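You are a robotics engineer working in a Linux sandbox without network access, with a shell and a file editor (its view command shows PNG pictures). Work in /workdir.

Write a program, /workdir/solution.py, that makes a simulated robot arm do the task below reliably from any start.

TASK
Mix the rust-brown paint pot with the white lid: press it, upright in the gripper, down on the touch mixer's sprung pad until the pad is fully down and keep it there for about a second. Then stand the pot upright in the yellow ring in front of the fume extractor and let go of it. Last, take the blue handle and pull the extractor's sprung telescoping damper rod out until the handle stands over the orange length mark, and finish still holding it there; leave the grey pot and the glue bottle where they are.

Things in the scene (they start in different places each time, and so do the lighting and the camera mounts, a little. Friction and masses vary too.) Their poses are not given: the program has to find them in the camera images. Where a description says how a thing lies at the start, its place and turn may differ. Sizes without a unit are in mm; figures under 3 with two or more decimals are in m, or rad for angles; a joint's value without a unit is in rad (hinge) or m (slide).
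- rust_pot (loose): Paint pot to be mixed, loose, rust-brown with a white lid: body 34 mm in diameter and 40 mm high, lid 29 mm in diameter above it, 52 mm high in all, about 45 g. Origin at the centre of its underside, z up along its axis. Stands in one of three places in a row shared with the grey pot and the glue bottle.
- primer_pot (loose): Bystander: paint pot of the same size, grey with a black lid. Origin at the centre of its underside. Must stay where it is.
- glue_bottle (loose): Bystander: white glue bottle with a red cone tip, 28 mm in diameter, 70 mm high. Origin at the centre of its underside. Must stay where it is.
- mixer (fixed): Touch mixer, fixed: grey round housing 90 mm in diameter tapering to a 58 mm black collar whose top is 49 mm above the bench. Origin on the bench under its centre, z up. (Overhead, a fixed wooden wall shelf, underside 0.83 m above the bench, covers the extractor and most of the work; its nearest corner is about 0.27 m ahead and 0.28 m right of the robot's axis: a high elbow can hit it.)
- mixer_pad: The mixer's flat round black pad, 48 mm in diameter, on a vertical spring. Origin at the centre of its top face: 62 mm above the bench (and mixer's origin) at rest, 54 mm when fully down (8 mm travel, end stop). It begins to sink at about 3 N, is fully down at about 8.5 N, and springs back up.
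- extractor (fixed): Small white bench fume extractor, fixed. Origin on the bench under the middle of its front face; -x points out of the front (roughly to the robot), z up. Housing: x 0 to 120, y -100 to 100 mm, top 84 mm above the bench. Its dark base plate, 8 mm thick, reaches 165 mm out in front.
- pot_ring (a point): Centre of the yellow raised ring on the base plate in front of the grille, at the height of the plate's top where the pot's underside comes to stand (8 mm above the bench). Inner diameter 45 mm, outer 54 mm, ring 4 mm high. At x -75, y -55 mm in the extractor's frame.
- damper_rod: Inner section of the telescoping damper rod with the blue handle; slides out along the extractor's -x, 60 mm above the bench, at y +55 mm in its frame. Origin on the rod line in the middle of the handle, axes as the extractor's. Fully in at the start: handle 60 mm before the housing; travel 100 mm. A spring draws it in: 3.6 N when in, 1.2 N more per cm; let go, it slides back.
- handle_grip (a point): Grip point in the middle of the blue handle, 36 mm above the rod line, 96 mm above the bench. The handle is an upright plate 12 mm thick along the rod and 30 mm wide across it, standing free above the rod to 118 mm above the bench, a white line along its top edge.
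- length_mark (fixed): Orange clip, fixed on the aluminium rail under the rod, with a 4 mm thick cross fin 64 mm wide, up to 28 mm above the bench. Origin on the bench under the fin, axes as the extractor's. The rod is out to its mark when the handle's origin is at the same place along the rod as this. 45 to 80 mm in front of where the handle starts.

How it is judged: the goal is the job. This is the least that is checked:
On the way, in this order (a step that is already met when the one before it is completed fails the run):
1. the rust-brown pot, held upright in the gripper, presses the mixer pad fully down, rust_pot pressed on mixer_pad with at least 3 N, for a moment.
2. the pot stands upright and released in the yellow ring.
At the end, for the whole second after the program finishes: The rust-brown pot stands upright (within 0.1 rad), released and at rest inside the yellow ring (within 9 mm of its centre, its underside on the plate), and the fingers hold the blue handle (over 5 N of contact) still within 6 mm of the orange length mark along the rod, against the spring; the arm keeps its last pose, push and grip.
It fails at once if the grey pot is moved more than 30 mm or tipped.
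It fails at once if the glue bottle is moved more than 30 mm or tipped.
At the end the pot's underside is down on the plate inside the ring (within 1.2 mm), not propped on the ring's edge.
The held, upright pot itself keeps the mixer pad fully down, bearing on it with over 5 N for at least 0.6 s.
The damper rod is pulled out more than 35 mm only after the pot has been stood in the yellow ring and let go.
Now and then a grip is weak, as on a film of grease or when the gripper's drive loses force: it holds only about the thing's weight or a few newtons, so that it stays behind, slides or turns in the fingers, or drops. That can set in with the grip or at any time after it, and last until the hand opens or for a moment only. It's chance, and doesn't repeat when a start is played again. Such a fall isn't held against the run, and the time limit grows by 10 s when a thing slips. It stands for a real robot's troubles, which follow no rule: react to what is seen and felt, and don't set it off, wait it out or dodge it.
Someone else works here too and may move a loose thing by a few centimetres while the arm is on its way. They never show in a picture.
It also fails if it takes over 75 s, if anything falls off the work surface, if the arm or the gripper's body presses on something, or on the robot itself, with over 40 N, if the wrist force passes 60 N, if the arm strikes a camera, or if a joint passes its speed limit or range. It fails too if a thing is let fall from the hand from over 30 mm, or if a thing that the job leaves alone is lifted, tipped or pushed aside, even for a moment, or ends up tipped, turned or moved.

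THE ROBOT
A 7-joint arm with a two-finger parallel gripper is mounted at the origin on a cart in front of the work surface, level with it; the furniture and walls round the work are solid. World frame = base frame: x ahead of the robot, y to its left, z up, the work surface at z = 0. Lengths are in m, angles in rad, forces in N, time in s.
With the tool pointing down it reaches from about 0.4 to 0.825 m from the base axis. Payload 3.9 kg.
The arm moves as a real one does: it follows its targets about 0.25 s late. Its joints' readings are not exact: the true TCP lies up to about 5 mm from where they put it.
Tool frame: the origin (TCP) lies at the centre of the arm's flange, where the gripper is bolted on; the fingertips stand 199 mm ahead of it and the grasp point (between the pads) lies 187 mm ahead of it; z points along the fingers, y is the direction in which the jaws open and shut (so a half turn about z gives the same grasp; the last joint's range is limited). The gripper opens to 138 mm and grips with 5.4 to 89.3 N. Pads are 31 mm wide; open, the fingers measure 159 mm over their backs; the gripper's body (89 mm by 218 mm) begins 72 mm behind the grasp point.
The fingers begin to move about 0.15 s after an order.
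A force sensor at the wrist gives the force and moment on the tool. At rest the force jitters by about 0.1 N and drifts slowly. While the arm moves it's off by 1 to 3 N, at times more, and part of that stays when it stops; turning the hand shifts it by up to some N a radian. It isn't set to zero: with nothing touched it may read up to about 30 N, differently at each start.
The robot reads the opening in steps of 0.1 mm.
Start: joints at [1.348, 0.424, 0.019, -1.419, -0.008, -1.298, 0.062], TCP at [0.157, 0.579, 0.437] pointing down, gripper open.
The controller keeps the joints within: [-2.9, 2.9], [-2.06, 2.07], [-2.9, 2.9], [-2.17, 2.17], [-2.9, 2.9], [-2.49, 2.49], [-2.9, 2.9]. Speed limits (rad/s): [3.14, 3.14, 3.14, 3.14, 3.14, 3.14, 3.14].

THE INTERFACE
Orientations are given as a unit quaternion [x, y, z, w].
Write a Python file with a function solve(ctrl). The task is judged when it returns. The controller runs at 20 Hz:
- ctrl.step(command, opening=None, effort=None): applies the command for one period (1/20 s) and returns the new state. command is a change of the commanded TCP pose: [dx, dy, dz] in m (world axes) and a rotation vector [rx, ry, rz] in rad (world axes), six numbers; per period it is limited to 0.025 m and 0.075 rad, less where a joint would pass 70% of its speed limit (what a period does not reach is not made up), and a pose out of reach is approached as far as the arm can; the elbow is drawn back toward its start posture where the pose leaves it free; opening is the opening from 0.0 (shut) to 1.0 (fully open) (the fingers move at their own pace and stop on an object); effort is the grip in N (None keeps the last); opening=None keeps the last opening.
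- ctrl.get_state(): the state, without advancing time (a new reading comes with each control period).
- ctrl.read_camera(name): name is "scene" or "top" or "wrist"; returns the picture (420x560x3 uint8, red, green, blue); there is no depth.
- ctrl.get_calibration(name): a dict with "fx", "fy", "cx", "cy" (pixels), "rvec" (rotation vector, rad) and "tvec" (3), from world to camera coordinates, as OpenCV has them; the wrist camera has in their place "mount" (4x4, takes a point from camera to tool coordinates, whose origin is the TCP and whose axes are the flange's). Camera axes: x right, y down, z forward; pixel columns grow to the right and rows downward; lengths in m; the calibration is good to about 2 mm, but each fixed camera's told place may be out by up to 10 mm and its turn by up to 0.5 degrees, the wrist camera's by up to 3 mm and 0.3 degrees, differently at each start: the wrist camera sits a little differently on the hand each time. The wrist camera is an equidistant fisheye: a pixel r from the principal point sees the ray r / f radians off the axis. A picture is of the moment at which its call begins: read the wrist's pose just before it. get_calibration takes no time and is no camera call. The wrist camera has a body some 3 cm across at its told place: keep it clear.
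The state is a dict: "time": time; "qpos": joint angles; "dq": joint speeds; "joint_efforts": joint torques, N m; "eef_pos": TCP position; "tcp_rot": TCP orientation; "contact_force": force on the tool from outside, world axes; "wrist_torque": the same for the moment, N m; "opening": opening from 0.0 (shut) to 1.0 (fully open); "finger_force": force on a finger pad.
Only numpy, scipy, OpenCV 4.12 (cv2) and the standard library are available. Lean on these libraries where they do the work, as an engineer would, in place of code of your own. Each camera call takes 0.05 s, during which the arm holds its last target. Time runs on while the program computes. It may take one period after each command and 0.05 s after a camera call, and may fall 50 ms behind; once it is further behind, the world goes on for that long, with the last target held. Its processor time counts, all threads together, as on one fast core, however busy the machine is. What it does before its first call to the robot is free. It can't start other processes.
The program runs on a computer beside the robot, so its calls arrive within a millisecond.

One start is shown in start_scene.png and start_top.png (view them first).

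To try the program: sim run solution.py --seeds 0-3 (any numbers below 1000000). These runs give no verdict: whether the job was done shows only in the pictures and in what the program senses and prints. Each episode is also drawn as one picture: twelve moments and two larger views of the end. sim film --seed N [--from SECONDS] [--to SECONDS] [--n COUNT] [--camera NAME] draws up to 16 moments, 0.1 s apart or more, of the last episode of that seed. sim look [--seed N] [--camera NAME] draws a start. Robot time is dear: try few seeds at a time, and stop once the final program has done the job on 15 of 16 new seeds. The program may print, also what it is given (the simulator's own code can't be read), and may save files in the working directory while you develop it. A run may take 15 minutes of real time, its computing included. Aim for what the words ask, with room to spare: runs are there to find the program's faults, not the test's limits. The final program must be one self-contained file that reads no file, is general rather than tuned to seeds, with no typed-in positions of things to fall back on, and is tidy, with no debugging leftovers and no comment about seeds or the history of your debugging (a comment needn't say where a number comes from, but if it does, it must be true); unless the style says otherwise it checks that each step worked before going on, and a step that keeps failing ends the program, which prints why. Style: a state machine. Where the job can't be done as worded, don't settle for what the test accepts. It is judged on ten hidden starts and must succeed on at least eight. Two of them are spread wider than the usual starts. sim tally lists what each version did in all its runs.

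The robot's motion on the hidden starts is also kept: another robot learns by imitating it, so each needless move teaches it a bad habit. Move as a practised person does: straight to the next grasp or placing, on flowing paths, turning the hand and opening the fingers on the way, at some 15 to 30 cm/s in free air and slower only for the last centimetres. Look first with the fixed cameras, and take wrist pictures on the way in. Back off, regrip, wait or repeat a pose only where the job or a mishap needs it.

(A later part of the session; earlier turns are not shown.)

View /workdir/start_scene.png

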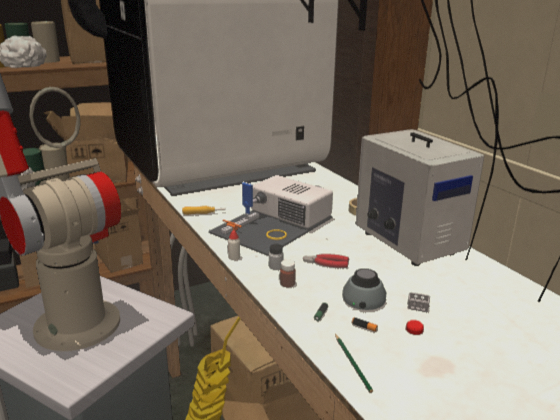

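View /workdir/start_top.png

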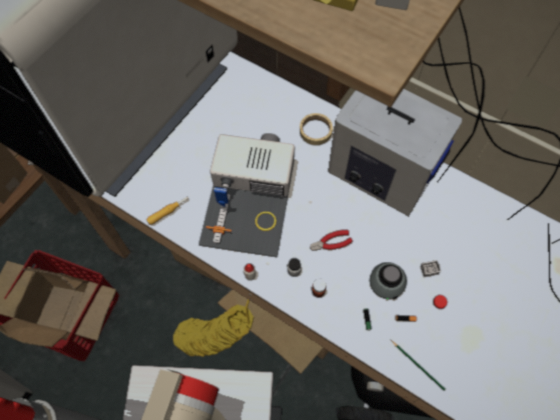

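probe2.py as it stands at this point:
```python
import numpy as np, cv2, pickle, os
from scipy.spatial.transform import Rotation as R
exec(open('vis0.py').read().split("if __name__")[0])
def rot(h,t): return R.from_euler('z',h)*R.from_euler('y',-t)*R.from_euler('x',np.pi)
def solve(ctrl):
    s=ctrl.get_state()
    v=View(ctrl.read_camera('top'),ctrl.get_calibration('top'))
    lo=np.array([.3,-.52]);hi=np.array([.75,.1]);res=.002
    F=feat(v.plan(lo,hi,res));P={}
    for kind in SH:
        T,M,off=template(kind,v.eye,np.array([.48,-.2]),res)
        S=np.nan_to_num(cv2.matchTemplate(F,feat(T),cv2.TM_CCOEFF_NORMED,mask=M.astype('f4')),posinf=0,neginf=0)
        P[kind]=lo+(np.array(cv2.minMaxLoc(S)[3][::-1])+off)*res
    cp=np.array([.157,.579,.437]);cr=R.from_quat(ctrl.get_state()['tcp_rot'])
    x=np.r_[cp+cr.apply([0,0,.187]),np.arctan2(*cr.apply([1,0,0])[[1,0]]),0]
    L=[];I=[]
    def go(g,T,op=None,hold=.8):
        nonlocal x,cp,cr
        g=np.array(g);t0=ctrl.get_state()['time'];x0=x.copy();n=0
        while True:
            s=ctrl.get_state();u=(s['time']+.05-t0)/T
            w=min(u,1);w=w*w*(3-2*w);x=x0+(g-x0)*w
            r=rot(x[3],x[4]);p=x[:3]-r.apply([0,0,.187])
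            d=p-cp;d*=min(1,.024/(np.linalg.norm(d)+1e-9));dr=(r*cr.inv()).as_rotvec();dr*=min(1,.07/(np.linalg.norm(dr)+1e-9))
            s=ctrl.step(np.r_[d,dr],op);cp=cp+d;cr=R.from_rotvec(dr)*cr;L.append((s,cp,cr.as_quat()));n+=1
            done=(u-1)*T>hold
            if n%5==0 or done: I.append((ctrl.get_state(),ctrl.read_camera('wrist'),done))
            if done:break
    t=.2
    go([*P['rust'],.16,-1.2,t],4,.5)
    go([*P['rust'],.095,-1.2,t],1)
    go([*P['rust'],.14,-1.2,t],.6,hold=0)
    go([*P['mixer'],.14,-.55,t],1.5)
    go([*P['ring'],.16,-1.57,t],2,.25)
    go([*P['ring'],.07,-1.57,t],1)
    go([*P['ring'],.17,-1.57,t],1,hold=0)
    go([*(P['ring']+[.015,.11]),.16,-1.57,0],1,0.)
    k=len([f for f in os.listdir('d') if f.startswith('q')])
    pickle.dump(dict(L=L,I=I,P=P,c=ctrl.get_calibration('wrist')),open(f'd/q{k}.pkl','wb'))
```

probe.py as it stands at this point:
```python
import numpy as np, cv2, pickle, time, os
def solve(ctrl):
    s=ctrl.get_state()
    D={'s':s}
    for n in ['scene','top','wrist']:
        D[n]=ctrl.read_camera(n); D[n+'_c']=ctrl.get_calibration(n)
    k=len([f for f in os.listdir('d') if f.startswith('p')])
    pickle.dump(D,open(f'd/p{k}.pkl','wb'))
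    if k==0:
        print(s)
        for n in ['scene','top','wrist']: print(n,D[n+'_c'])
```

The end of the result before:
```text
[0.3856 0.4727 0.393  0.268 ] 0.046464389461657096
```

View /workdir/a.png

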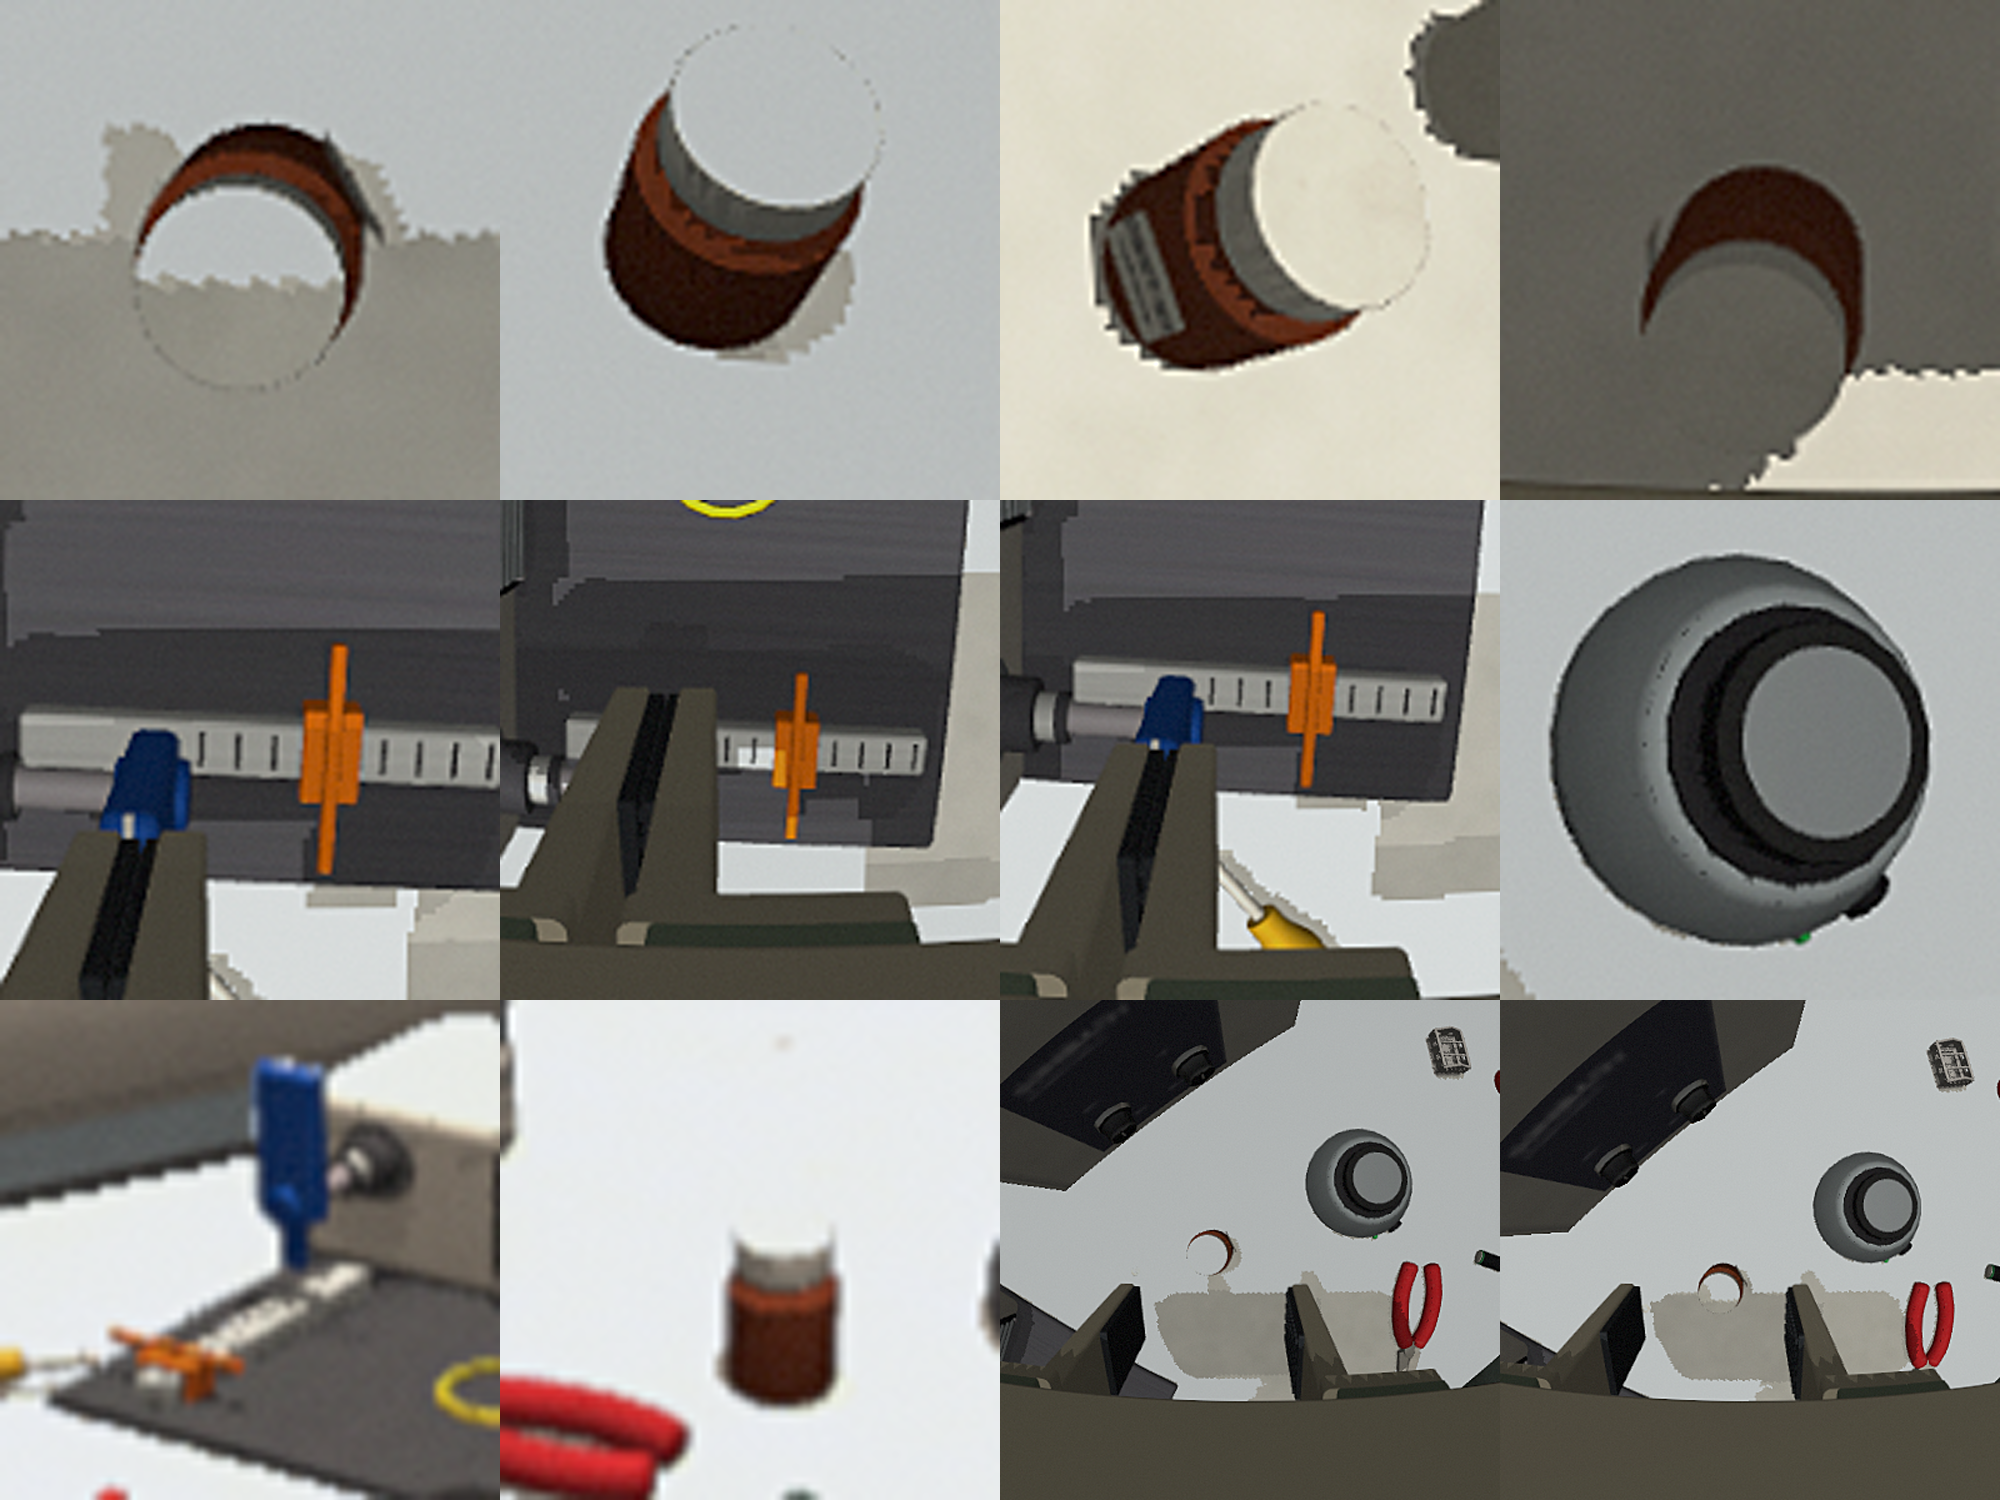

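```bash
cd /workdir; cat > part1.py <<'E'
"""Mix the rust-brown pot, stand it in the ring and pull the damper rod out to its mark.

The top camera gives a first plan of the bench. The wrist camera corrects it on the way to
each target and watches the pot in the fingers; heights are found by touch.
"""
from collections import Counter, deque

import cv2
import numpy as np
from scipy.optimize import least_squares
from scipy.spatial import cKDTree
from scipy.spatial.transform import Rotation

cv2.setNumThreads(1)

# Sizes of the things (m).
POT_RADIUS = 0.017
PAD_UP, PAD_DOWN = 0.062, 0.054
PLATE_TOP = 0.008
RING_AT = np.array([-0.075, -0.055])       # in the extractor's frame
HANDLE_AT = np.array([-0.060, 0.055])
HANDLE_THICKNESS = 0.012

# Round things as stacks of (z0, z1, r0, r1, side colour, top colour), and what they stand on.
BENCH, PLATE = (220, 220, 220), (70, 70, 70)
SHAPES = {
    "pot": (BENCH, [(0, .036, .017, .017, (75, 35, 25), (130, 60, 40)),
                    (.036, .040, .017, .0145, (130, 60, 40), (130, 60, 40)),
                    (.040, .052, .0145, .0145, (140, 140, 140), BENCH)]),
    "grey pot": (BENCH, [(0, .038, .017, .017, (95, 95, 95), (140, 140, 140)),
                         (.040, .052, .0145, .0145, (25, 25, 25), (50, 50, 50))]),
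    "glue": (BENCH, [(0, .048, .014, .014, (140, 138, 132), (210, 210, 205)),
                     (.048, .070, .011, .003, (170, 40, 35), (190, 45, 40))]),
    "mixer": (BENCH, [(0, .036, .045, .034, (85, 88, 90), (120, 123, 126)),
                      (.036, .049, .031, .029, (25, 25, 25), (35, 35, 35)),
                      (.054, .062, .024, .024, (30, 30, 30), (110, 110, 110))]),
    "ring": (PLATE, [(.008, .012, .027, .027, (200, 175, 50), (200, 175, 50)),
                     (.012, .012, .0225, .0225, PLATE, PLATE)]),
}

# Colour tests: rows of (r, g, b, offset) that must all come out positive.
RUST = [(1, -1.35, 0, -5), (1, 0, -1.5, -5)]
YELLOW = [(0, 1, -1.45, -8), (1, -0.75, 0, 0), (-0.6, 1, 0, 0)]
ORANGE = [(1, -1.25, 0, -5), (1, 0, -1.7, -10)]
BLUE = [(-1.4, 0, 1, -8), (0, -1.15, 1, -3)]


def unit(angle):
    return np.array([np.cos(angle), np.sin(angle)])


def turned(xy, angle):
    c, s = unit(angle)
    return np.asarray(xy) @ np.array([[c, s], [-s, c]])


def bearing(xy):
    return np.arctan2(xy[1], xy[0])


class View:
    """One picture and the pose of the camera that took it."""

    def __init__(self, image, cal, axes, eye, fisheye):
        self.image, self.axes, self.eye, self.fisheye = image, axes, eye, fisheye
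        self.focal = np.array([cal["fx"], cal["fy"]])
        self.centre = np.array([cal["cx"], cal["cy"]])

    def project(self, points):
        p = (points - self.eye) @ self.axes
        if not self.fisheye:
            return p[..., :2] / p[..., 2:] * self.focal + self.centre
        r = np.linalg.norm(p[..., :2], axis=-1, keepdims=True) + 1e-12
        return p[..., :2] / r * np.arctan2(r, p[..., 2:]) * self.focal + self.centre

    def rays(self, pixels):
        p = (pixels - self.centre) / self.focal
        if not self.fisheye:
            return np.c_[p, np.ones(len(p))] @ self.axes.T
        r = np.linalg.norm(p, axis=1)
        return np.c_[p * np.sinc(r / np.pi)[:, None], np.cos(r)] @ self.axes.T

    def on_plane(self, pixels, z):
        return crossings(self.eye, self.rays(pixels), [z])[:, 0]

    def shows(self, point, margin=25):
        """Whether a point falls inside the picture and clear of the gripper's body."""
        u, v = self.project(np.asarray(point))
        height, width = self.image.shape[:2]
        return margin < u < width - margin and margin < v < (310 if self.fisheye else height) - margin

    def plan(self, grid):
        """The picture redrawn on a grid of world points."""
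        return cv2.remap(self.image, self.project(grid).astype(np.float32), None, cv2.INTER_LINEAR,
                         borderMode=cv2.BORDER_REPLICATE)

    def patch(self, colour, point, radius):
        """Mask of a colour round a world point, and the mask's corner pixel."""
        size = radius / np.linalg.norm(point - self.eye) * self.focal[0] * 1.1
        middle, limit = self.project(point), self.image.shape[1::-1]
        lo = np.clip(middle - size, 0, np.subtract(limit, 2)).astype(int)
        hi = np.clip(middle + size, lo + 2, limit).astype(int)
        return colour_mask(self.image[lo[1]:hi[1], lo[0]:hi[0]], colour), lo

    def pixels(self, colour, point, radius):
        mask, corner = self.patch(colour, point, radius)
        return np.argwhere(mask)[:, ::-1] + corner

    def outline(self, colour, point, radius):
        """Rays through the border of a colour round a world point."""
        mask, corner = self.patch(colour, point, radius)
        border = np.r_[np.argwhere(mask[1:] != mask[:-1]) + [0.5, 0],
                       np.argwhere(mask[:, 1:] != mask[:, :-1]) + [0, 0.5]]
        return self.rays(border[::len(border) // 300 + 1, ::-1] + corner)


def colour_mask(image, colour):
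    smooth = cv2.GaussianBlur(image.astype(np.float32), (3, 3), 0.6)
    return (cv2.transform(smooth, np.float32(colour)) > 0).all(axis=-1)


def grid_of(lo, hi, step, z):
    x, y = np.meshgrid(np.arange(lo[0], hi[0], step), np.arange(lo[1], hi[1], step), indexing="ij")
    return np.dstack([x, y, np.full_like(x, z)])


def crossings(eye, rays, heights):
    """Where each ray crosses each height: rays x heights x 2."""
    return eye[:2] + (rays[:, :2] / rays[:, 2:])[:, None] * (np.asarray(heights) - eye[2])[:, None]


def round_gap(eye, rays, z0, z1, r0, r1):
    """How far rays pass outside an upright frustum on the origin (negative: they hit it)."""
    p = crossings(eye, rays, np.linspace(z0, z1, 7))
    return (np.hypot(p[..., 0], p[..., 1]) - np.linspace(r0, r1, 7)).min(axis=1)


def box_gap(eye, rays, z0, z1, half):
    """The same for an upright box."""
    return (np.abs(crossings(eye, rays, np.linspace(z0, z1, 15))) - half).max(axis=2).min(axis=1)


def rust_gap(eye, rays):
    """Signed distance from the rust-coloured part of the pot, which the lid partly hides."""
    body, shoulder, lid = (round_gap(eye, rays, *part[:4]) for part in SHAPES["pot"][1])
    return np.maximum(np.minimum(body, shoulder), -lid)


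def ring_gap(eye, rays):
    inner = np.linalg.norm(crossings(eye, rays, [.008, .012]), axis=2).max(axis=1)
    return np.maximum(round_gap(eye, rays, .008, .012, .027, .027), .0225 - inner)


def handle_gap(eye, rays):
    return box_gap(eye, rays, .048, .118, [HANDLE_THICKNESS / 2, .015])


def mark_gap(eye, rays):
    return np.minimum(box_gap(eye, rays, .022, .028, [.002, .032]),
                      box_gap(eye, rays, .010, .026, [.007, .013]))


def features(image):
    """Brightness and two colour differences, the red one weighted up."""
    return cv2.transform(image.astype(np.float32), np.float32([[1 / 3] * 3, [2, -2, 0], [0, 1, -1]]))


def match(view, name, lo, hi, step, base=0.0):
    """Best place of a round thing between two corners, and its correlation with the model."""
    ground, parts = SHAPES[name]
    middle = np.r_[np.add(lo, hi) / 2, base]
    level = parts[-1][1] / 2
    half = step * np.ceil((parts[0][2] + 0.018) / step)
    grid = grid_of([-half] * 2, [half + step / 2] * 2, step, level)
    eye = view.eye - middle
    rays = grid.reshape(-1, 3) - eye
    model = np.tile(np.float32(ground), (len(rays), 1))
    near = np.zeros(len(rays), bool)
    for z0, z1, r0, r1, side, top in parts:
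        gap = round_gap(eye, rays, z0, z1, r0, r1)
        model[gap < 0] = side
        model[np.linalg.norm(crossings(eye, rays, [z1])[:, 0], axis=1) < r1] = top
        near |= gap < 0.005
    model = cv2.GaussianBlur(model.reshape(grid.shape), (0, 0), 0.8)
    plan = view.plan(grid_of(np.subtract(lo, half), np.add(hi, half + step), step, base + level))
    score = cv2.matchTemplate(features(plan), features(model), cv2.TM_CCOEFF_NORMED,
                              mask=near.reshape(grid.shape[:2]).astype(np.float32))
    _, best, _, (col, row) = cv2.minMaxLoc(np.nan_to_num(score, posinf=0, neginf=0))
    return np.add(lo, np.array([row, col]) * step), best


def fit(residual, start):
    """Robust fit of a model's outline, in mm. Gives the parameters and the share of it that fits."""
    x = np.array(start, float)
    for scale in (2.0, 0.6):
        result = least_squares(lambda p: residual(p) * 1e3, x, loss="cauchy", f_scale=scale,
                               x_scale=1e-3, max_nfev=6, ftol=1e-3)
        x = result.x
    return x, np.mean(np.abs(result.fun) < 1.2)


def locate(view, colour, gap, guess, height, radius, yaw=0.0, base=0.0):
    """Place of an upright thing from the outline of its colour, or None."""
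    rays = view.outline(colour, np.r_[guess, base + height], radius)
    if len(rays) < 50:
        return None
    back = Rotation.from_euler("z", -yaw).as_matrix()
    rays = rays @ back.T
    place, share = fit(lambda p: gap(back @ (view.eye - np.r_[p, base]), rays), guess)
    return place if share > 0.6 else None


def blob_centre(view, colour, point, radius):
    """Centre of the biggest blob of a colour round a world point, at that point's height."""
    mask, corner = view.patch(colour, point, radius)
    count, _, stats, centres = cv2.connectedComponentsWithStats(mask.astype(np.uint8))
    if count < 2:
        return None
    return view.on_plane(centres[1:][[stats[1:, cv2.CC_STAT_AREA].argmax()]] + corner, point[2])[0]
E
cat > t1.py <<'E'
import pickle,time,sys
exec(open('part1.py').read())
np.set_printoptions(precision=1,suppress=True,linewidth=200)
def wv(s,im,c):
    r=Rotation.from_quat(s['tcp_rot']).as_matrix();M=c['mount']
    return View(im,c,r@M[:3,:3],s['eef_pos']+r@M[:3,3],True)
for k in (0,1):
  D=pickle.load(open(f'd/q{k}.pkl','rb'));P=D['P'];print({k:v*1000 for k,v in P.items()})
  for s,im,d in D['I']:
    v=wv(s,im,D['c']);o=[];t=time.process_time()
    for n,m in (('pot','rust'),('grey pot','grey'),('glue','glue'),('mixer','mixer'),('ring','ring')):
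        if v.shows(np.r_[P[m],.03]):
            r=.045 if n=='pot' else .025
            p,sc=match(v,n,P[m]-r,P[m]+r,.0015);o.append(f'{n} {(p-P[m])*1e3} {sc:.2f}')
            if n in('pot','ring'):
                q=locate(v,RUST,rust_gap,p,.026,.035) if n=='pot' else locate(v,YELLOW,ring_gap,p,.01,.035)
                o.append('-> '+str(None if q is None else (q-P[m])*1e3))
    print(f"{s['time']:.1f} {np.linalg.norm(s['dq']):.2f}",*o,f'{time.process_time()-t:.3f}')
E
OMP_NUM_THREADS=1 python3 t1.py
```

```text
{'rust': array([ 530., -280.]), 'grey': array([450., -86.]), 'glue': array([ 410., -140.]), 'mixer': array([ 444., -382.]), 'ring': array([ 602., -112.])}
0.5 0.11 0.000
0.8 0.39 0.000
1.1 0.60 0.000
1.4 0.74 0.000
1.7 0.77 0.000
2.0 0.73 0.000
2.3 0.70 grey pot [ 3.5 -1. ] 0.94 glue [ 3.5 -7. ] 0.94 0.018
2.6 0.69 grey pot [ 2. -1.] 0.94 glue [ 2. -4.] 0.92 0.015
2.9 0.91 pot [0. 3.] 0.94 -> [0. 2.] grey pot [2.  0.5] 0.96 glue [ 2.  -2.5] 0.93 0.037
3.2 1.00 pot [0. 3.] 0.94 -> [-0.2  2.8] grey pot [2.  0.5] 0.96 glue [0.5 0.5] 0.93 mixer [-5.5  2. ] 0.66 ring [-1.   3.5] 0.78 -> [-0.3  3.5] 0.061
3.5 0.87 pot [-1.5  4.5] 0.93 -> [-0.7  4.2] grey pot [2. 2.] 0.97 glue [0.5 2. ] 0.87 mixer [-5.5  3.5] 0.66 ring [-1.  5.] 0.79 -> [-0.7  4.7] 0.058
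3.8 0.70 pot [-1.5  6. ] 0.84 -> [-1.   5.4] mixer [-4.   3.5] 0.61 ring [-1.  5.] 0.76 -> [-1.1  5.5] 0.047
4.1 0.49 pot [-1.5  6. ] 0.90 -> [-1.3  6. ] mixer [-4.  2.] 0.56 0.030
4.4 0.25 pot [-1.5  6. ] 0.86 -> [-1.6  6.3] mixer [-5.5  3.5] 0.58 0.031
4.7 0.20 pot [-1.5  6. ] 0.85 -> [-1.8  6.3] mixer [-5.5  3.5] 0.59 0.032
5.0 0.19 pot [-1.5  6. ] 0.85 -> [-1.9  6.2] mixer [-5.5  3.5] 0.59 0.032
5.1 0.17 pot [-1.5  6. ] 0.85 -> [-1.9  6.2] mixer [-5.5  3.5] 0.59 0.031
5.4 0.17 pot [-1.5  6. ] 0.85 -> [-1.8  6.3] mixer [-5.5  3.5] 0.59 0.031
5.7 0.27 pot [-1.5  6. ] 0.85 -> [-1.8  6.2] mixer [-5.5  3.5] 0.59 0.031
6.0 0.28 pot [-1.5  6. ] 0.86 -> [-1.7  5.9] mixer [-5.5  3.5] 0.61 0.032
6.3 0.15 pot [-1.5  6. ] 0.86 -> [-1.8  5.7] mixer [-5.5  3.5] 0.62 0.035
6.6 0.11 pot [-1.5  6. ] 0.86 -> [-1.8  5.7] mixer [-5.5  3.5] 0.62 0.034
6.9 0.11 pot [-1.5  6. ] 0.86 -> [-1.9  5.8] mixer [-5.5  3.5] 0.63 0.035
7.0 0.10 pot [-1.5  6. ] 0.85 -> [-1.8  5.8] mixer [-5.5  3.5] 0.63 0.036
7.3 0.13 pot [-1.5  6. ] 0.85 -> [-1.9  5.7] mixer [-5.5  3.5] 0.62 0.036
7.6 0.30 pot [-1.5  6. ] 0.85 -> [-1.8  5.9] mixer [-5.5  3.5] 0.61 0.034
7.7 0.23 pot [-1.5  6. ] 0.85 -> [-1.9  5.9] mixer [-5.5  3.5] 0.61 0.033
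8.0 0.16 pot [-1.5  6. ] 0.84 -> [-1.9  6. ] mixer [-5.5  3.5] 0.60 0.032
8.3 0.71 pot [-1.5  6. ] 0.85 -> [-2.   5.6] mixer [-5.5  2. ] 0.57 0.034
8.6 1.10 pot [-1.5  6. ] 0.60 -> [-1.8  5.5] mixer [-7.   0.5] 0.46 0.034
8.9 1.14 pot [-1.5  6. ] 0.49 -> [-2.2  5.1] mixer [-7.  2.] 0.39 0.032
9.2 0.74 pot [-1.5  6. ] 0.93 -> [-1.3  5.7] mixer [-2.5 11. ] 0.36 0.036
9.5 0.14 pot [-1.5  6. ] 0.93 -> [-0.7  7. ] mixer [-10.    9.5] 0.41 0.032
9.8 0.01 pot [-1.5  6. ] 0.93 -> [-1.3  5.5] mixer [-10.    9.5] 0.40 0.035
10.0 0.01 pot [-1.5  6. ] 0.93 -> None mixer [-10.    9.5] 0.40 0.032
10.3 0.19 pot [-1.5  6. ] 0.93 -> [-1.2  5.5] mixer [-1.   6.5] 0.36 0.034
10.6 0.89 pot [-1.5  6. ] 0.93 -> [-1.4  5.3] mixer [-2.5  6.5] 0.40 0.034
10.9 1.38 pot [-1.5  6. ] 0.82 -> [-2.1  5.2] mixer [-7. -1.] 0.42 0.033
11.2 1.51 pot [-1.5  4.5] 0.86 -> [-1.7  5.4] mixer [-5.5  2. ] 0.58 0.035
11.5 1.38 pot [-1.5  6. ] 0.75 -> [-1.9  5.2] mixer [-5.5  3.5] 0.66 0.034
11.8 0.99 pot [-3.   4.5] 0.92 -> [-2.5  4.7] glue [-2.5  3.5] 0.88 mixer [-5.5  3.5] 0.68 ring [-1.  5.] 0.59 -> [-1.6  5.3] 0.055
12.1 0.44 pot [-3.   4.5] 0.93 -> [-2.5  4.6] grey pot [0.5 2. ] 0.95 glue [-2.5  2. ] 0.93 ring [-2.5  5. ] 0.86 -> [-2.1  5.3] 0.044
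12.4 0.11 pot [-3.   4.5] 0.94 -> [-2.6  4.8] grey pot [0.5 2. ] 0.95 glue [-2.5  2. ] 0.93 ring [-2.5  5. ] 0.79 -> [-2.2  5.3] 0.042
12.7 0.08 pot [-3.   4.5] 0.94 -> [-2.6  4.9] grey pot [0.5 2. ] 0.95 glue [-2.5  2. ] 0.93 ring [-2.5  5. ] 0.78 -> [-2.2  5.3] 0.042
12.9 0.06 pot [-3.   4.5] 0.94 -> [-2.5  4.7] grey pot [0.5 2. ] 0.95 glue [-2.5  2. ] 0.93 ring [-2.5  5. ] 0.78 -> [-2.3  5.4] 0.046
13.2 0.08 pot [-3.   4.5] 0.94 -> [-2.8  4.8] grey pot [0.5 2. ] 0.95 glue [-2.5  2. ] 0.93 ring [-2.5  5. ] 0.77 -> [-2.3  5.4] 0.044
13.5 0.29 pot [-3.   4.5] 0.95 -> [-2.7  4.6] grey pot [0.5 2. ] 0.95 glue [-2.5  2. ] 0.92 ring [-2.5  5. ] 0.76 -> [-2.4  5.3] 0.043
13.8 0.32 pot [-3.   4.5] 0.95 -> [-2.6  4.2] grey pot [0.5 2. ] 0.95 glue [-4.  2.] 0.92 ring [-2.5  5. ] 0.74 -> [-2.4  5. ] 0.044
14.1 0.11 pot [-3.   4.5] 0.94 -> [-2.6  4.3] glue [-4.  2.] 0.92 ring [-2.5  5. ] 0.71 -> [-2.5  4.9] 0.038
14.4 0.04 pot [-3.   4.5] 0.95 -> [-2.7  4. ] glue [-5.5  2. ] 0.92 ring [-2.5  5. ] 0.69 -> [-2.5  4.9] 0.038
14.7 0.03 pot [-3.   4.5] 0.94 -> [-2.6  4.2] glue [-5.5  2. ] 0.93 ring [-2.5  5. ] 0.68 -> [-2.4  4.8] 0.039
14.8 0.03 pot [-3.   4.5] 0.95 -> [-2.6  4.1] glue [-5.5  2. ] 0.93 ring [-2.5  5. ] 0.67 -> [-2.4  4.8] 0.040
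15.1 0.08 pot [-3.   4.5] 0.95 -> [-2.6  4.1] glue [-5.5  2. ] 0.93 ring [-2.5  5. ] 0.65 -> [-2.3  4.9] 0.037
15.4 0.33 pot [-3.   4.5] 0.95 -> [-2.6  4.2] grey pot [0.5 2. ] 0.95 glue [-4.  2.] 0.91 ring [-2.5  5. ] 0.71 -> [-1.8  5.1] 0.046
15.7 0.37 pot [-3.   4.5] 0.95 -> [-2.7  4.3] grey pot [0.5 2. ] 0.95 glue [-4.  2.] 0.92 ring [-2.5  5. ] 0.76 -> [-2.3  5.2] 0.045
15.8 0.25 pot [-3.   4.5] 0.95 -> [-2.8  4.5] grey pot [0.5 2. ] 0.95 glue [-2.5  2. ] 0.92 ring [-2.5  5. ] 0.77 -> [-2.3  5.3] 0.047
16.1 0.09 pot [-3.   4.5] 0.94 -> [-2.8  4.5] grey pot [0.5 3.5] 0.95 glue [-2.5  2. ] 0.93 ring [-2.5  5. ] 0.75 -> [-2.4  5.4] 0.046
16.4 0.30 pot [-3.   4.5] 0.94 -> [-2.5  4.6] grey pot [0.5 2. ] 0.95 glue [-2.5  2. ] 0.93 ring [-2.5  5. ] 0.83 -> [-2.2  5.1] 0.045
16.7 0.28 grey pot [0.5 2. ] 0.96 glue [-2.5  0.5] 0.91 ring [-2.5  5. ] 0.82 -> [-2.1  4.6] 0.029
17.0 0.09 grey pot [0.5 2. ] 0.95 glue [-2.5  0.5] 0.90 ring [-2.5  5. ] 0.80 -> [-2.2  4.3] 0.029
17.3 0.03 grey pot [0.5 2. ] 0.95 glue [-2.5  0.5] 0.91 ring [-2.5  5. ] 0.80 -> [-2.2  4.3] 0.030
17.6 0.02 grey pot [0.5 2. ] 0.95 glue [-2.5  0.5] 0.91 ring [-2.5  5. ] 0.80 -> [-2.2  4.3] 0.029
17.7 0.01 grey pot [0.5 2. ] 0.95 glue [-2.5  0.5] 0.91 ring [-2.5  5. ] 0.80 -> [-2.1  4.2] 0.029
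{'rust': array([ 510., -228.]), 'grey': array([456., -24.]), 'glue': array([ 430., -246.]), 'mixer': array([ 484., -350.]), 'ring': array([634., -94.])}
0.5 0.11 0.000
0.8 0.38 0.000
1.1 0.59 0.000
1.4 0.73 0.000
1.7 0.77 0.000
2.0 0.75 0.000
2.3 0.66 grey pot [0.5 5. ] 0.96 0.009
2.6 0.69 grey pot [0.5 5. ] 0.97 0.008
2.9 0.78 pot [0. 9.] 0.93 -> [-0.4  8.9] grey pot [0.5 5. ] 0.97 glue [2.  6.5] 0.91 mixer [-4.   6.5] 0.66 0.050
3.2 0.91 pot [-13.5  30. ] 0.88 -> [-13.5  31. ] grey pot [0.5 5. ] 0.80 glue [2. 8.] 0.91 mixer [-2.5  8. ] 0.69 0.051
3.5 0.79 pot [-13.5  31.5] 0.79 -> [-13.4  31.5] grey pot [0.5 6.5] 0.62 glue [0.5 8. ] 0.91 mixer [-1.   9.5] 0.69 ring [0.5 9.5] 0.84 -> [0.5 9.5] 0.063
3.8 0.65 pot [-15.  33.] 0.50 -> [-13.6  31.9] glue [0.5 9.5] 0.89 mixer [-1.  8.] 0.65 ring [0.5 9.5] 0.83 -> [ 0.4 10.2] 0.057
4.1 0.45 pot [-13.5  31.5] 0.81 -> [-13.8  32.5] glue [-1.   9.5] 0.82 mixer [-1.   6.5] 0.55 ring [ 0.5 11. ] 0.83 -> [ 0.4 10.6] 0.054
4.4 0.24 pot [-13.5  31.5] 0.79 -> [-14.1  32.6] glue [-1.   9.5] 0.67 mixer [-1.   6.5] 0.50 0.040
4.7 0.19 pot [-13.5  31.5] 0.79 -> [-14.1  33.1] glue [-1.   9.5] 0.68 mixer [-1.   6.5] 0.49 0.043
5.0 0.18 pot [-13.5  31.5] 0.76 -> [-14.2  32.7] glue [-1.   9.5] 0.72 mixer [-1.   6.5] 0.49 0.042
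5.1 0.17 pot [-13.5  31.5] 0.75 -> [-14.1  33. ] glue [-1.   9.5] 0.73 mixer [-1.   6.5] 0.49 0.044
5.4 0.17 pot [-13.5  31.5] 0.77 -> [-14.3  32.2] glue [-1.   9.5] 0.70 mixer [-1.   6.5] 0.49 0.042
5.7 0.29 pot [-13.5  31.5] 0.78 -> [-14.2  32.4] glue [-1.   9.5] 0.73 mixer [-1.   6.5] 0.50 0.040
6.0 0.30 pot [-13.5  31.5] 0.76 -> [-14.2  32.4] glue [-1. 11.] 0.74 mixer [-1.   6.5] 0.54 0.039
6.3 0.15 pot [-13.5  30. ] 0.78 -> [-14.2  31.9] glue [-1. 11.] 0.75 mixer [-1.   6.5] 0.57 0.042
6.6 0.11 pot [-13.5  30. ] 0.77 -> [-14.3  32.3] glue [-1. 11.] 0.75 mixer [-1.   6.5] 0.58 0.041
6.9 0.10 pot [-13.5  30. ] 0.78 -> [-14.2  32.1] glue [-1. 11.] 0.75 mixer [-1.   6.5] 0.58 0.041
7.0 0.10 pot [-13.5  30. ] 0.77 -> [-14.3  32. ] glue [-1. 11.] 0.75 mixer [-1.   6.5] 0.58 0.041
7.3 0.14 pot [-13.5  30. ] 0.77 -> [-14.3  31.9] glue [-1. 11.] 0.75 mixer [-1.   6.5] 0.57 0.042
7.6 0.31 pot [-13.5  31.5] 0.77 -> [-14.2  32.3] glue [-1.   9.5] 0.72 mixer [-1.   6.5] 0.54 0.040
7.7 0.24 pot [-13.5  31.5] 0.77 -> [-14.4  32.4] glue [-1.   9.5] 0.72 mixer [-1.   6.5] 0.52 0.038
8.0 0.16 pot [-13.5  31.5] 0.77 -> [-14.4  32.4] glue [-1.   9.5] 0.71 mixer [-1.   6.5] 0.51 0.041
8.3 0.71 pot [-13.5  31.5] 0.69 -> [-14.3  32.4] glue [-2.5  9.5] 0.26 mixer [-1.   6.5] 0.47 0.041
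8.6 1.10 pot [-13.5  31.5] 0.84 -> [-14.4  31.9] mixer [-4.  5.] 0.38 0.036
8.9 1.12 pot [-13.5  31.5] 0.54 -> [-14.3  33.4] mixer [-2.5  8. ] 0.34 ring [ 0.5 11. ] 0.78 -> [ 0.2 10.8] 0.047
9.2 0.71 pot [-19.5   3. ] 0.48 -> None mixer [-8.5 17. ] 0.45 0.028
9.5 0.13 pot [-24.  -10.5] 0.48 -> None mixer [-10.   15.5] 0.52 0.029
9.8 0.02 pot [-22.5 -10.5] 0.48 -> None mixer [-10.   15.5] 0.53 0.030
10.0 0.01 pot [-22.5 -12. ] 0.48 -> None mixer [-10.   15.5] 0.52 0.029
10.3 0.18 pot [ 24.  -28.5] 0.52 -> None mixer [-10.  14.] 0.47 0.028
10.6 0.85 mixer [-10.  14.] 0.46 ring [ 0.5 11. ] 0.83 -> [ 0.2 10.9] 0.030
10.9 1.33 mixer [-14.5   9.5] 0.45 ring [-1. 11.] 0.80 -> [-0.  10.8] 0.032
11.2 1.43 pot [-39.  -9.] 0.39 -> None mixer [-4.   6.5] 0.54 0.027
11.5 1.31 pot [-15.   31.5] 0.57 -> [-14.8  32.1] glue [-1.   9.5] 0.88 mixer [-4.   9.5] 0.69 0.041
11.8 0.96 pot [-15.   31.5] 0.78 -> [-14.7  32. ] glue [-2.5  9.5] 0.88 mixer [-4.   9.5] 0.72 ring [-1.   9.5] 0.70 -> [-0.9  9.8] 0.056
12.1 0.43 pot [-15.   31.5] 0.80 -> [-15.4  31.9] glue [-2.5  9.5] 0.87 ring [-1.   9.5] 0.71 -> [-1.4  9.8] 0.038
12.4 0.11 pot [-15.   31.5] 0.80 -> [-15.4  31.8] glue [-2.5  9.5] 0.87 ring [-1.   9.5] 0.69 -> [-1.5  9.8] 0.039
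12.7 0.08 pot [-15.   31.5] 0.80 -> [-15.1  31.8] glue [-2.5  9.5] 0.87 ring [-1.   9.5] 0.69 -> [-1.5  9.9] 0.040
12.9 0.07 pot [-15.   31.5] 0.80 -> [-15.4  31.8] glue [-2.5  9.5] 0.87 ring [-1.   9.5] 0.68 -> [-1.5  9.8] 0.038
13.2 0.12 pot [-15.   31.5] 0.80 -> [-15.2  31.9] glue [-2.5  9.5] 0.87 ring [-1.   9.5] 0.68 -> [-1.5  9.8] 0.038
13.5 0.31 pot [-15.   31.5] 0.80 -> [-15.9  31.5] glue [-2.5  9.5] 0.88 ring [-1.   9.5] 0.68 -> [-1.6  9.8] 0.038
13.8 0.32 pot [-15.  30.] 0.78 -> [-16.1  31.3] glue [-4.  8.] 0.87 ring [-2.5  9.5] 0.67 -> [-1.7  9.5] 0.039
14.1 0.11 pot [-15.  30.] 0.77 -> [-16.1  31.1] glue [-4.  8.] 0.90 ring [-2.5  9.5] 0.65 -> [-1.7  9.3] 0.039
14.4 0.04 pot [-15.  30.] 0.77 -> [-16.2  31.1] glue [-4.  8.] 0.90 ring [-2.5  9.5] 0.64 -> [-1.7  9.3] 0.039
14.7 0.04 pot [-15.  30.] 0.77 -> [-16.3  31.1] glue [-4.  8.] 0.90 ring [-2.5  9.5] 0.64 -> [-1.7  9.3] 0.041
14.8 0.03 pot [-15.  30.] 0.77 -> [-16.4  31. ] glue [-4.  8.] 0.90 ring [-2.5  9.5] 0.64 -> [-1.7  9.4] 0.039
15.1 0.06 pot [-15.  30.] 0.77 -> [-16.3  31.1] glue [-4.  8.] 0.90 ring [-2.5  9.5] 0.63 -> [-1.8  9.3] 0.039
15.4 0.32 pot [-15.  30.] 0.78 -> [-16.1  31.3] glue [-4.  8.] 0.87 ring [-1.   9.5] 0.64 -> [-1.5  9.5] 0.039
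15.7 0.36 pot [-15.   31.5] 0.79 -> [-16.1  31.5] glue [-2.5  8. ] 0.88 ring [-1.   9.5] 0.68 -> [-1.6  9.7] 0.038
15.8 0.24 pot [-15.   31.5] 0.80 -> [-15.2  32. ] glue [-2.5  9.5] 0.87 ring [-2.5  9.5] 0.68 -> [-1.6  9.8] 0.039
16.1 0.08 pot [-15.   31.5] 0.80 -> [-15.3  32. ] glue [-2.5  8. ] 0.88 ring [-1.   9.5] 0.65 -> [-1.5  9.9] 0.040
16.4 0.29 pot [-15.   31.5] 0.82 -> [-15.7  31.5] grey pot [-1.   6.5] 0.78 glue [-2.5  8. ] 0.88 ring [-1.   9.5] 0.73 -> [-1.4  9.7] 0.045
16.7 0.27 grey pot [-1.  5.] 0.82 ring [-1.   9.5] 0.86 -> [-1.4  9.4] 0.019
17.0 0.10 grey pot [-1.  5.] 0.86 ring [-1.   9.5] 0.86 -> [-1.4  9.1] 0.020
17.3 0.03 grey pot [-1.  5.] 0.86 ring [-1.   9.5] 0.86 -> [-1.5  9. ] 0.020
17.6 0.02 grey pot [-1.  5.] 0.85 ring [-1.   9.5] 0.86 -> [-1.5  9.1] 0.020
17.7 0.01 grey pot [-1.  5.] 0.85 ring [-1.   9.5] 0.86 -> [-1.4  9.1] 0.019
```

```bash
cd /workdir; python3 - <<'E'
s=open('part1.py').read()
s=s.replace('''    "mixer": (BENCH, [(0, .036, .045, .034, (85, 88, 90), (120, 123, 126)),
                      (.036, .049, .031, .029, (25, 25, 25), (35, 35, 35)),
                      (.054, .062, .024, .024, (30, 30, 30), (110, 110, 110))]),''','''    "mixer": (BENCH, [(0, .022, .045, .042, (70, 72, 74), (90, 92, 94)),
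                      (.022, .041, .042, .031, (100, 103, 106), (130, 133, 136)),
                      (.041, .049, .029, .029, (20, 20, 20), (30, 30, 30)),
                      (.054, .062, .024, .024, (20, 20, 20), GLOSSY)]),''')
s=s.replace('BENCH, PLATE = (220, 220, 220), (70, 70, 70)','BENCH, PLATE = (220, 220, 220), (70, 70, 70)\nGLOSSY = (29, 29, 29)                      # black, but pale where it mirrors a lamp: not compared')
s=s.replace('''    model = cv2.GaussianBlur(model''','''    near &= (model != GLOSSY).any(axis=1)
    model = cv2.GaussianBlur(model''')
open('part1.py','w').write(s)
E
OMP_NUM_THREADS=1 python3 t1.py | grep -o "^[0-9.]* \|mixer \[[^]]*\] [0-9.]*" | paste -sd' ' | sed 's/\([0-9.]*  mixer\)/\n\1/g' | awk 'NR%2' | cut -c1-40
cat > t2.py <<'E'
import pickle,time,sys
exec(open('part1.py').read())
np.set_printoptions(precision=1,suppress=True,linewidth=200)
for k in range(16):
    D=pickle.load(open(f'd/p{k}.pkl','rb'));c=D['top_c'];A=Rotation.from_rotvec(c['rvec']).as_matrix().T
    v=View(D['top'],c,A,-A@c['tvec'],False);t=time.process_time()
    ring,sr=match(v,'ring',[.45,-.3],[.8,.15],.002);mix,sm=match(v,'mixer',[.3,-.58],[.65,-.15],.002)
    h=blob_centre(v,BLUE,np.r_[ring+HANDLE_AT-RING_AT,.08],.06)
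    yaw=bearing(h-ring)-bearing(HANDLE_AT-RING_AT)
    m=blob_centre(v,ORANGE,np.r_[h-.0625*unit(yaw),.022],.035)
    print(k,ring*1e3,round(sr,2),mix*1e3,round(sm,2),np.degrees(yaw).round(1),np.linalg.norm(h-ring).round(4),turned(m-h,-yaw)*1e3,time.process_time()-t)
E
OMP_NUM_THREADS=1 python3 t2.py
```

```text
0.5  0.8  1.1  1.4  1.7  2.0  2.3  2.6  
3.5  mixer [-4.  2.] 0.85 
4.1  mixer [-5.5  5. ] 0.77 
4.7  mixer [-5.5  5. ] 0.79 
5.1  mixer [-5.5  5. ] 0.79 
5.7  mixer [-5.5  5. ] 0.79 
6.3  mixer [-5.5  5. ] 0.79 
6.9  mixer [-5.5  5. ] 0.79 
7.3  mixer [-5.5  5. ] 0.80 
7.7  mixer [-5.5  5. ] 0.80 
8.3  mixer [-5.5  5. ] 0.77 
8.9  mixer [-5.5  5. ] 0.60 
9.5  mixer [-4.  5.] 0.65 
10.0  mixer [-4.  5.] 0.64 
10.6  mixer [-4.  5.] 0.63 
11.2  mixer [-5.5  3.5] 0.78 
11.8  mixer [-5.5  3.5] 0.86 12.1  12.4 
3.2  mixer [-2.5  8. ] 0.88 
3.8  mixer [-2.5  9.5] 0.83 
4.4  mixer [-2.5  8. ] 0.75 
5.0  mixer [-2.5  8. ] 0.75 
5.4  mixer [-2.5  8. ] 0.75 
6.0  mixer [-2.5  8. ] 0.76 
6.6  mixer [-2.5  8. ] 0.78 
7.0  mixer [-2.5  8. ] 0.77 
7.6  mixer [-2.5  8. ] 0.76 
8.0  mixer [-2.5  8. ] 0.76 
8.6  mixer [-2.5  6.5] 0.56 
9.2  mixer [-4. 11.] 0.51 
9.8  mixer [-4. 11.] 0.60 
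10.3  mixer [-4. 11.] 0.53 
10.9  mixer [-5.5  8. ] 0.56 
11.5  mixer [-4.   9.5] 0.84 
0 [ 630. -114.] 0.88 [ 486. -394.] 0.93 -10.2 0.1111 [-51.7  -0. ] 0.07854669000000003
1 [ 596. -106.] 0.87 [ 430. -396.] 0.91 8.6 0.1101 [-68.5  -0.8] 0.07966245999999999
2 [632. -96.] 0.84 [ 482. -350.] 0.94 1.5 0.1125 [-76.2  -0.6] 0.07755897
3 [ 608. -112.] 0.89 [ 452. -408.] 0.85 -8.9 0.1125 [-59.6  -2.2] 0.07853178000000005
4 [590. -48.] 0.83 [ 414. -322.] 0.93 -10.1 0.1105 [-60.2  -2.8] 0.07922624
5 [630. -94.] 0.83 [ 450. -414.] 0.91 -6.1 0.1127 [-80.9  -1.8] 0.08288700000000004
6 [ 600. -112.] 0.87 [ 442. -380.] 0.93 -4.3 0.1143 [-49.4  -3.3] 0.07672149000000006
7 [628. -80.] 0.88 [ 488. -378.] 0.93 -7.3 0.1135 [-72.7  -4.4] 0.08083414
8 [ 636. -138.] 0.84 [ 478. -454.] 0.91 5.0 0.1123 [-50.4  -1. ] 0.08147927999999993
9 [ 636. -118.] 0.86 [ 484. -392.] 0.93 -7.5 0.1124 [-62.   -1.4] 0.0809377
10 [ 658. -130.] 0.89 [ 498. -412.] 0.91 5.0 0.1118 [-57.   -2.3] 0.07578766999999997
11 [614. -96.] 0.87 [ 470. -372.] 0.88 -10.2 0.1111 [-75.3  -1.6] 0.08095985900000002
12 [610. -76.] 0.86 [ 456. -370.] 0.93 -8.1 0.114 [-69.5  -3. ] 0.07628349999999995
13 [624. -86.] 0.87 [ 462. -352.] 0.91 8.1 0.1113 [-56.5   0.1] 0.07558720000000019
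14 [592. -74.] 0.88 [ 406. -364.] 0.94 -5.2 0.1121 [-78.6  -0.4] 0.07743320999999992
15 [628. -76.] 0.84 [ 470. -388.] 0.91 -12.4 0.1135 [-64.6  -6.9] 0.07926845999999999
```

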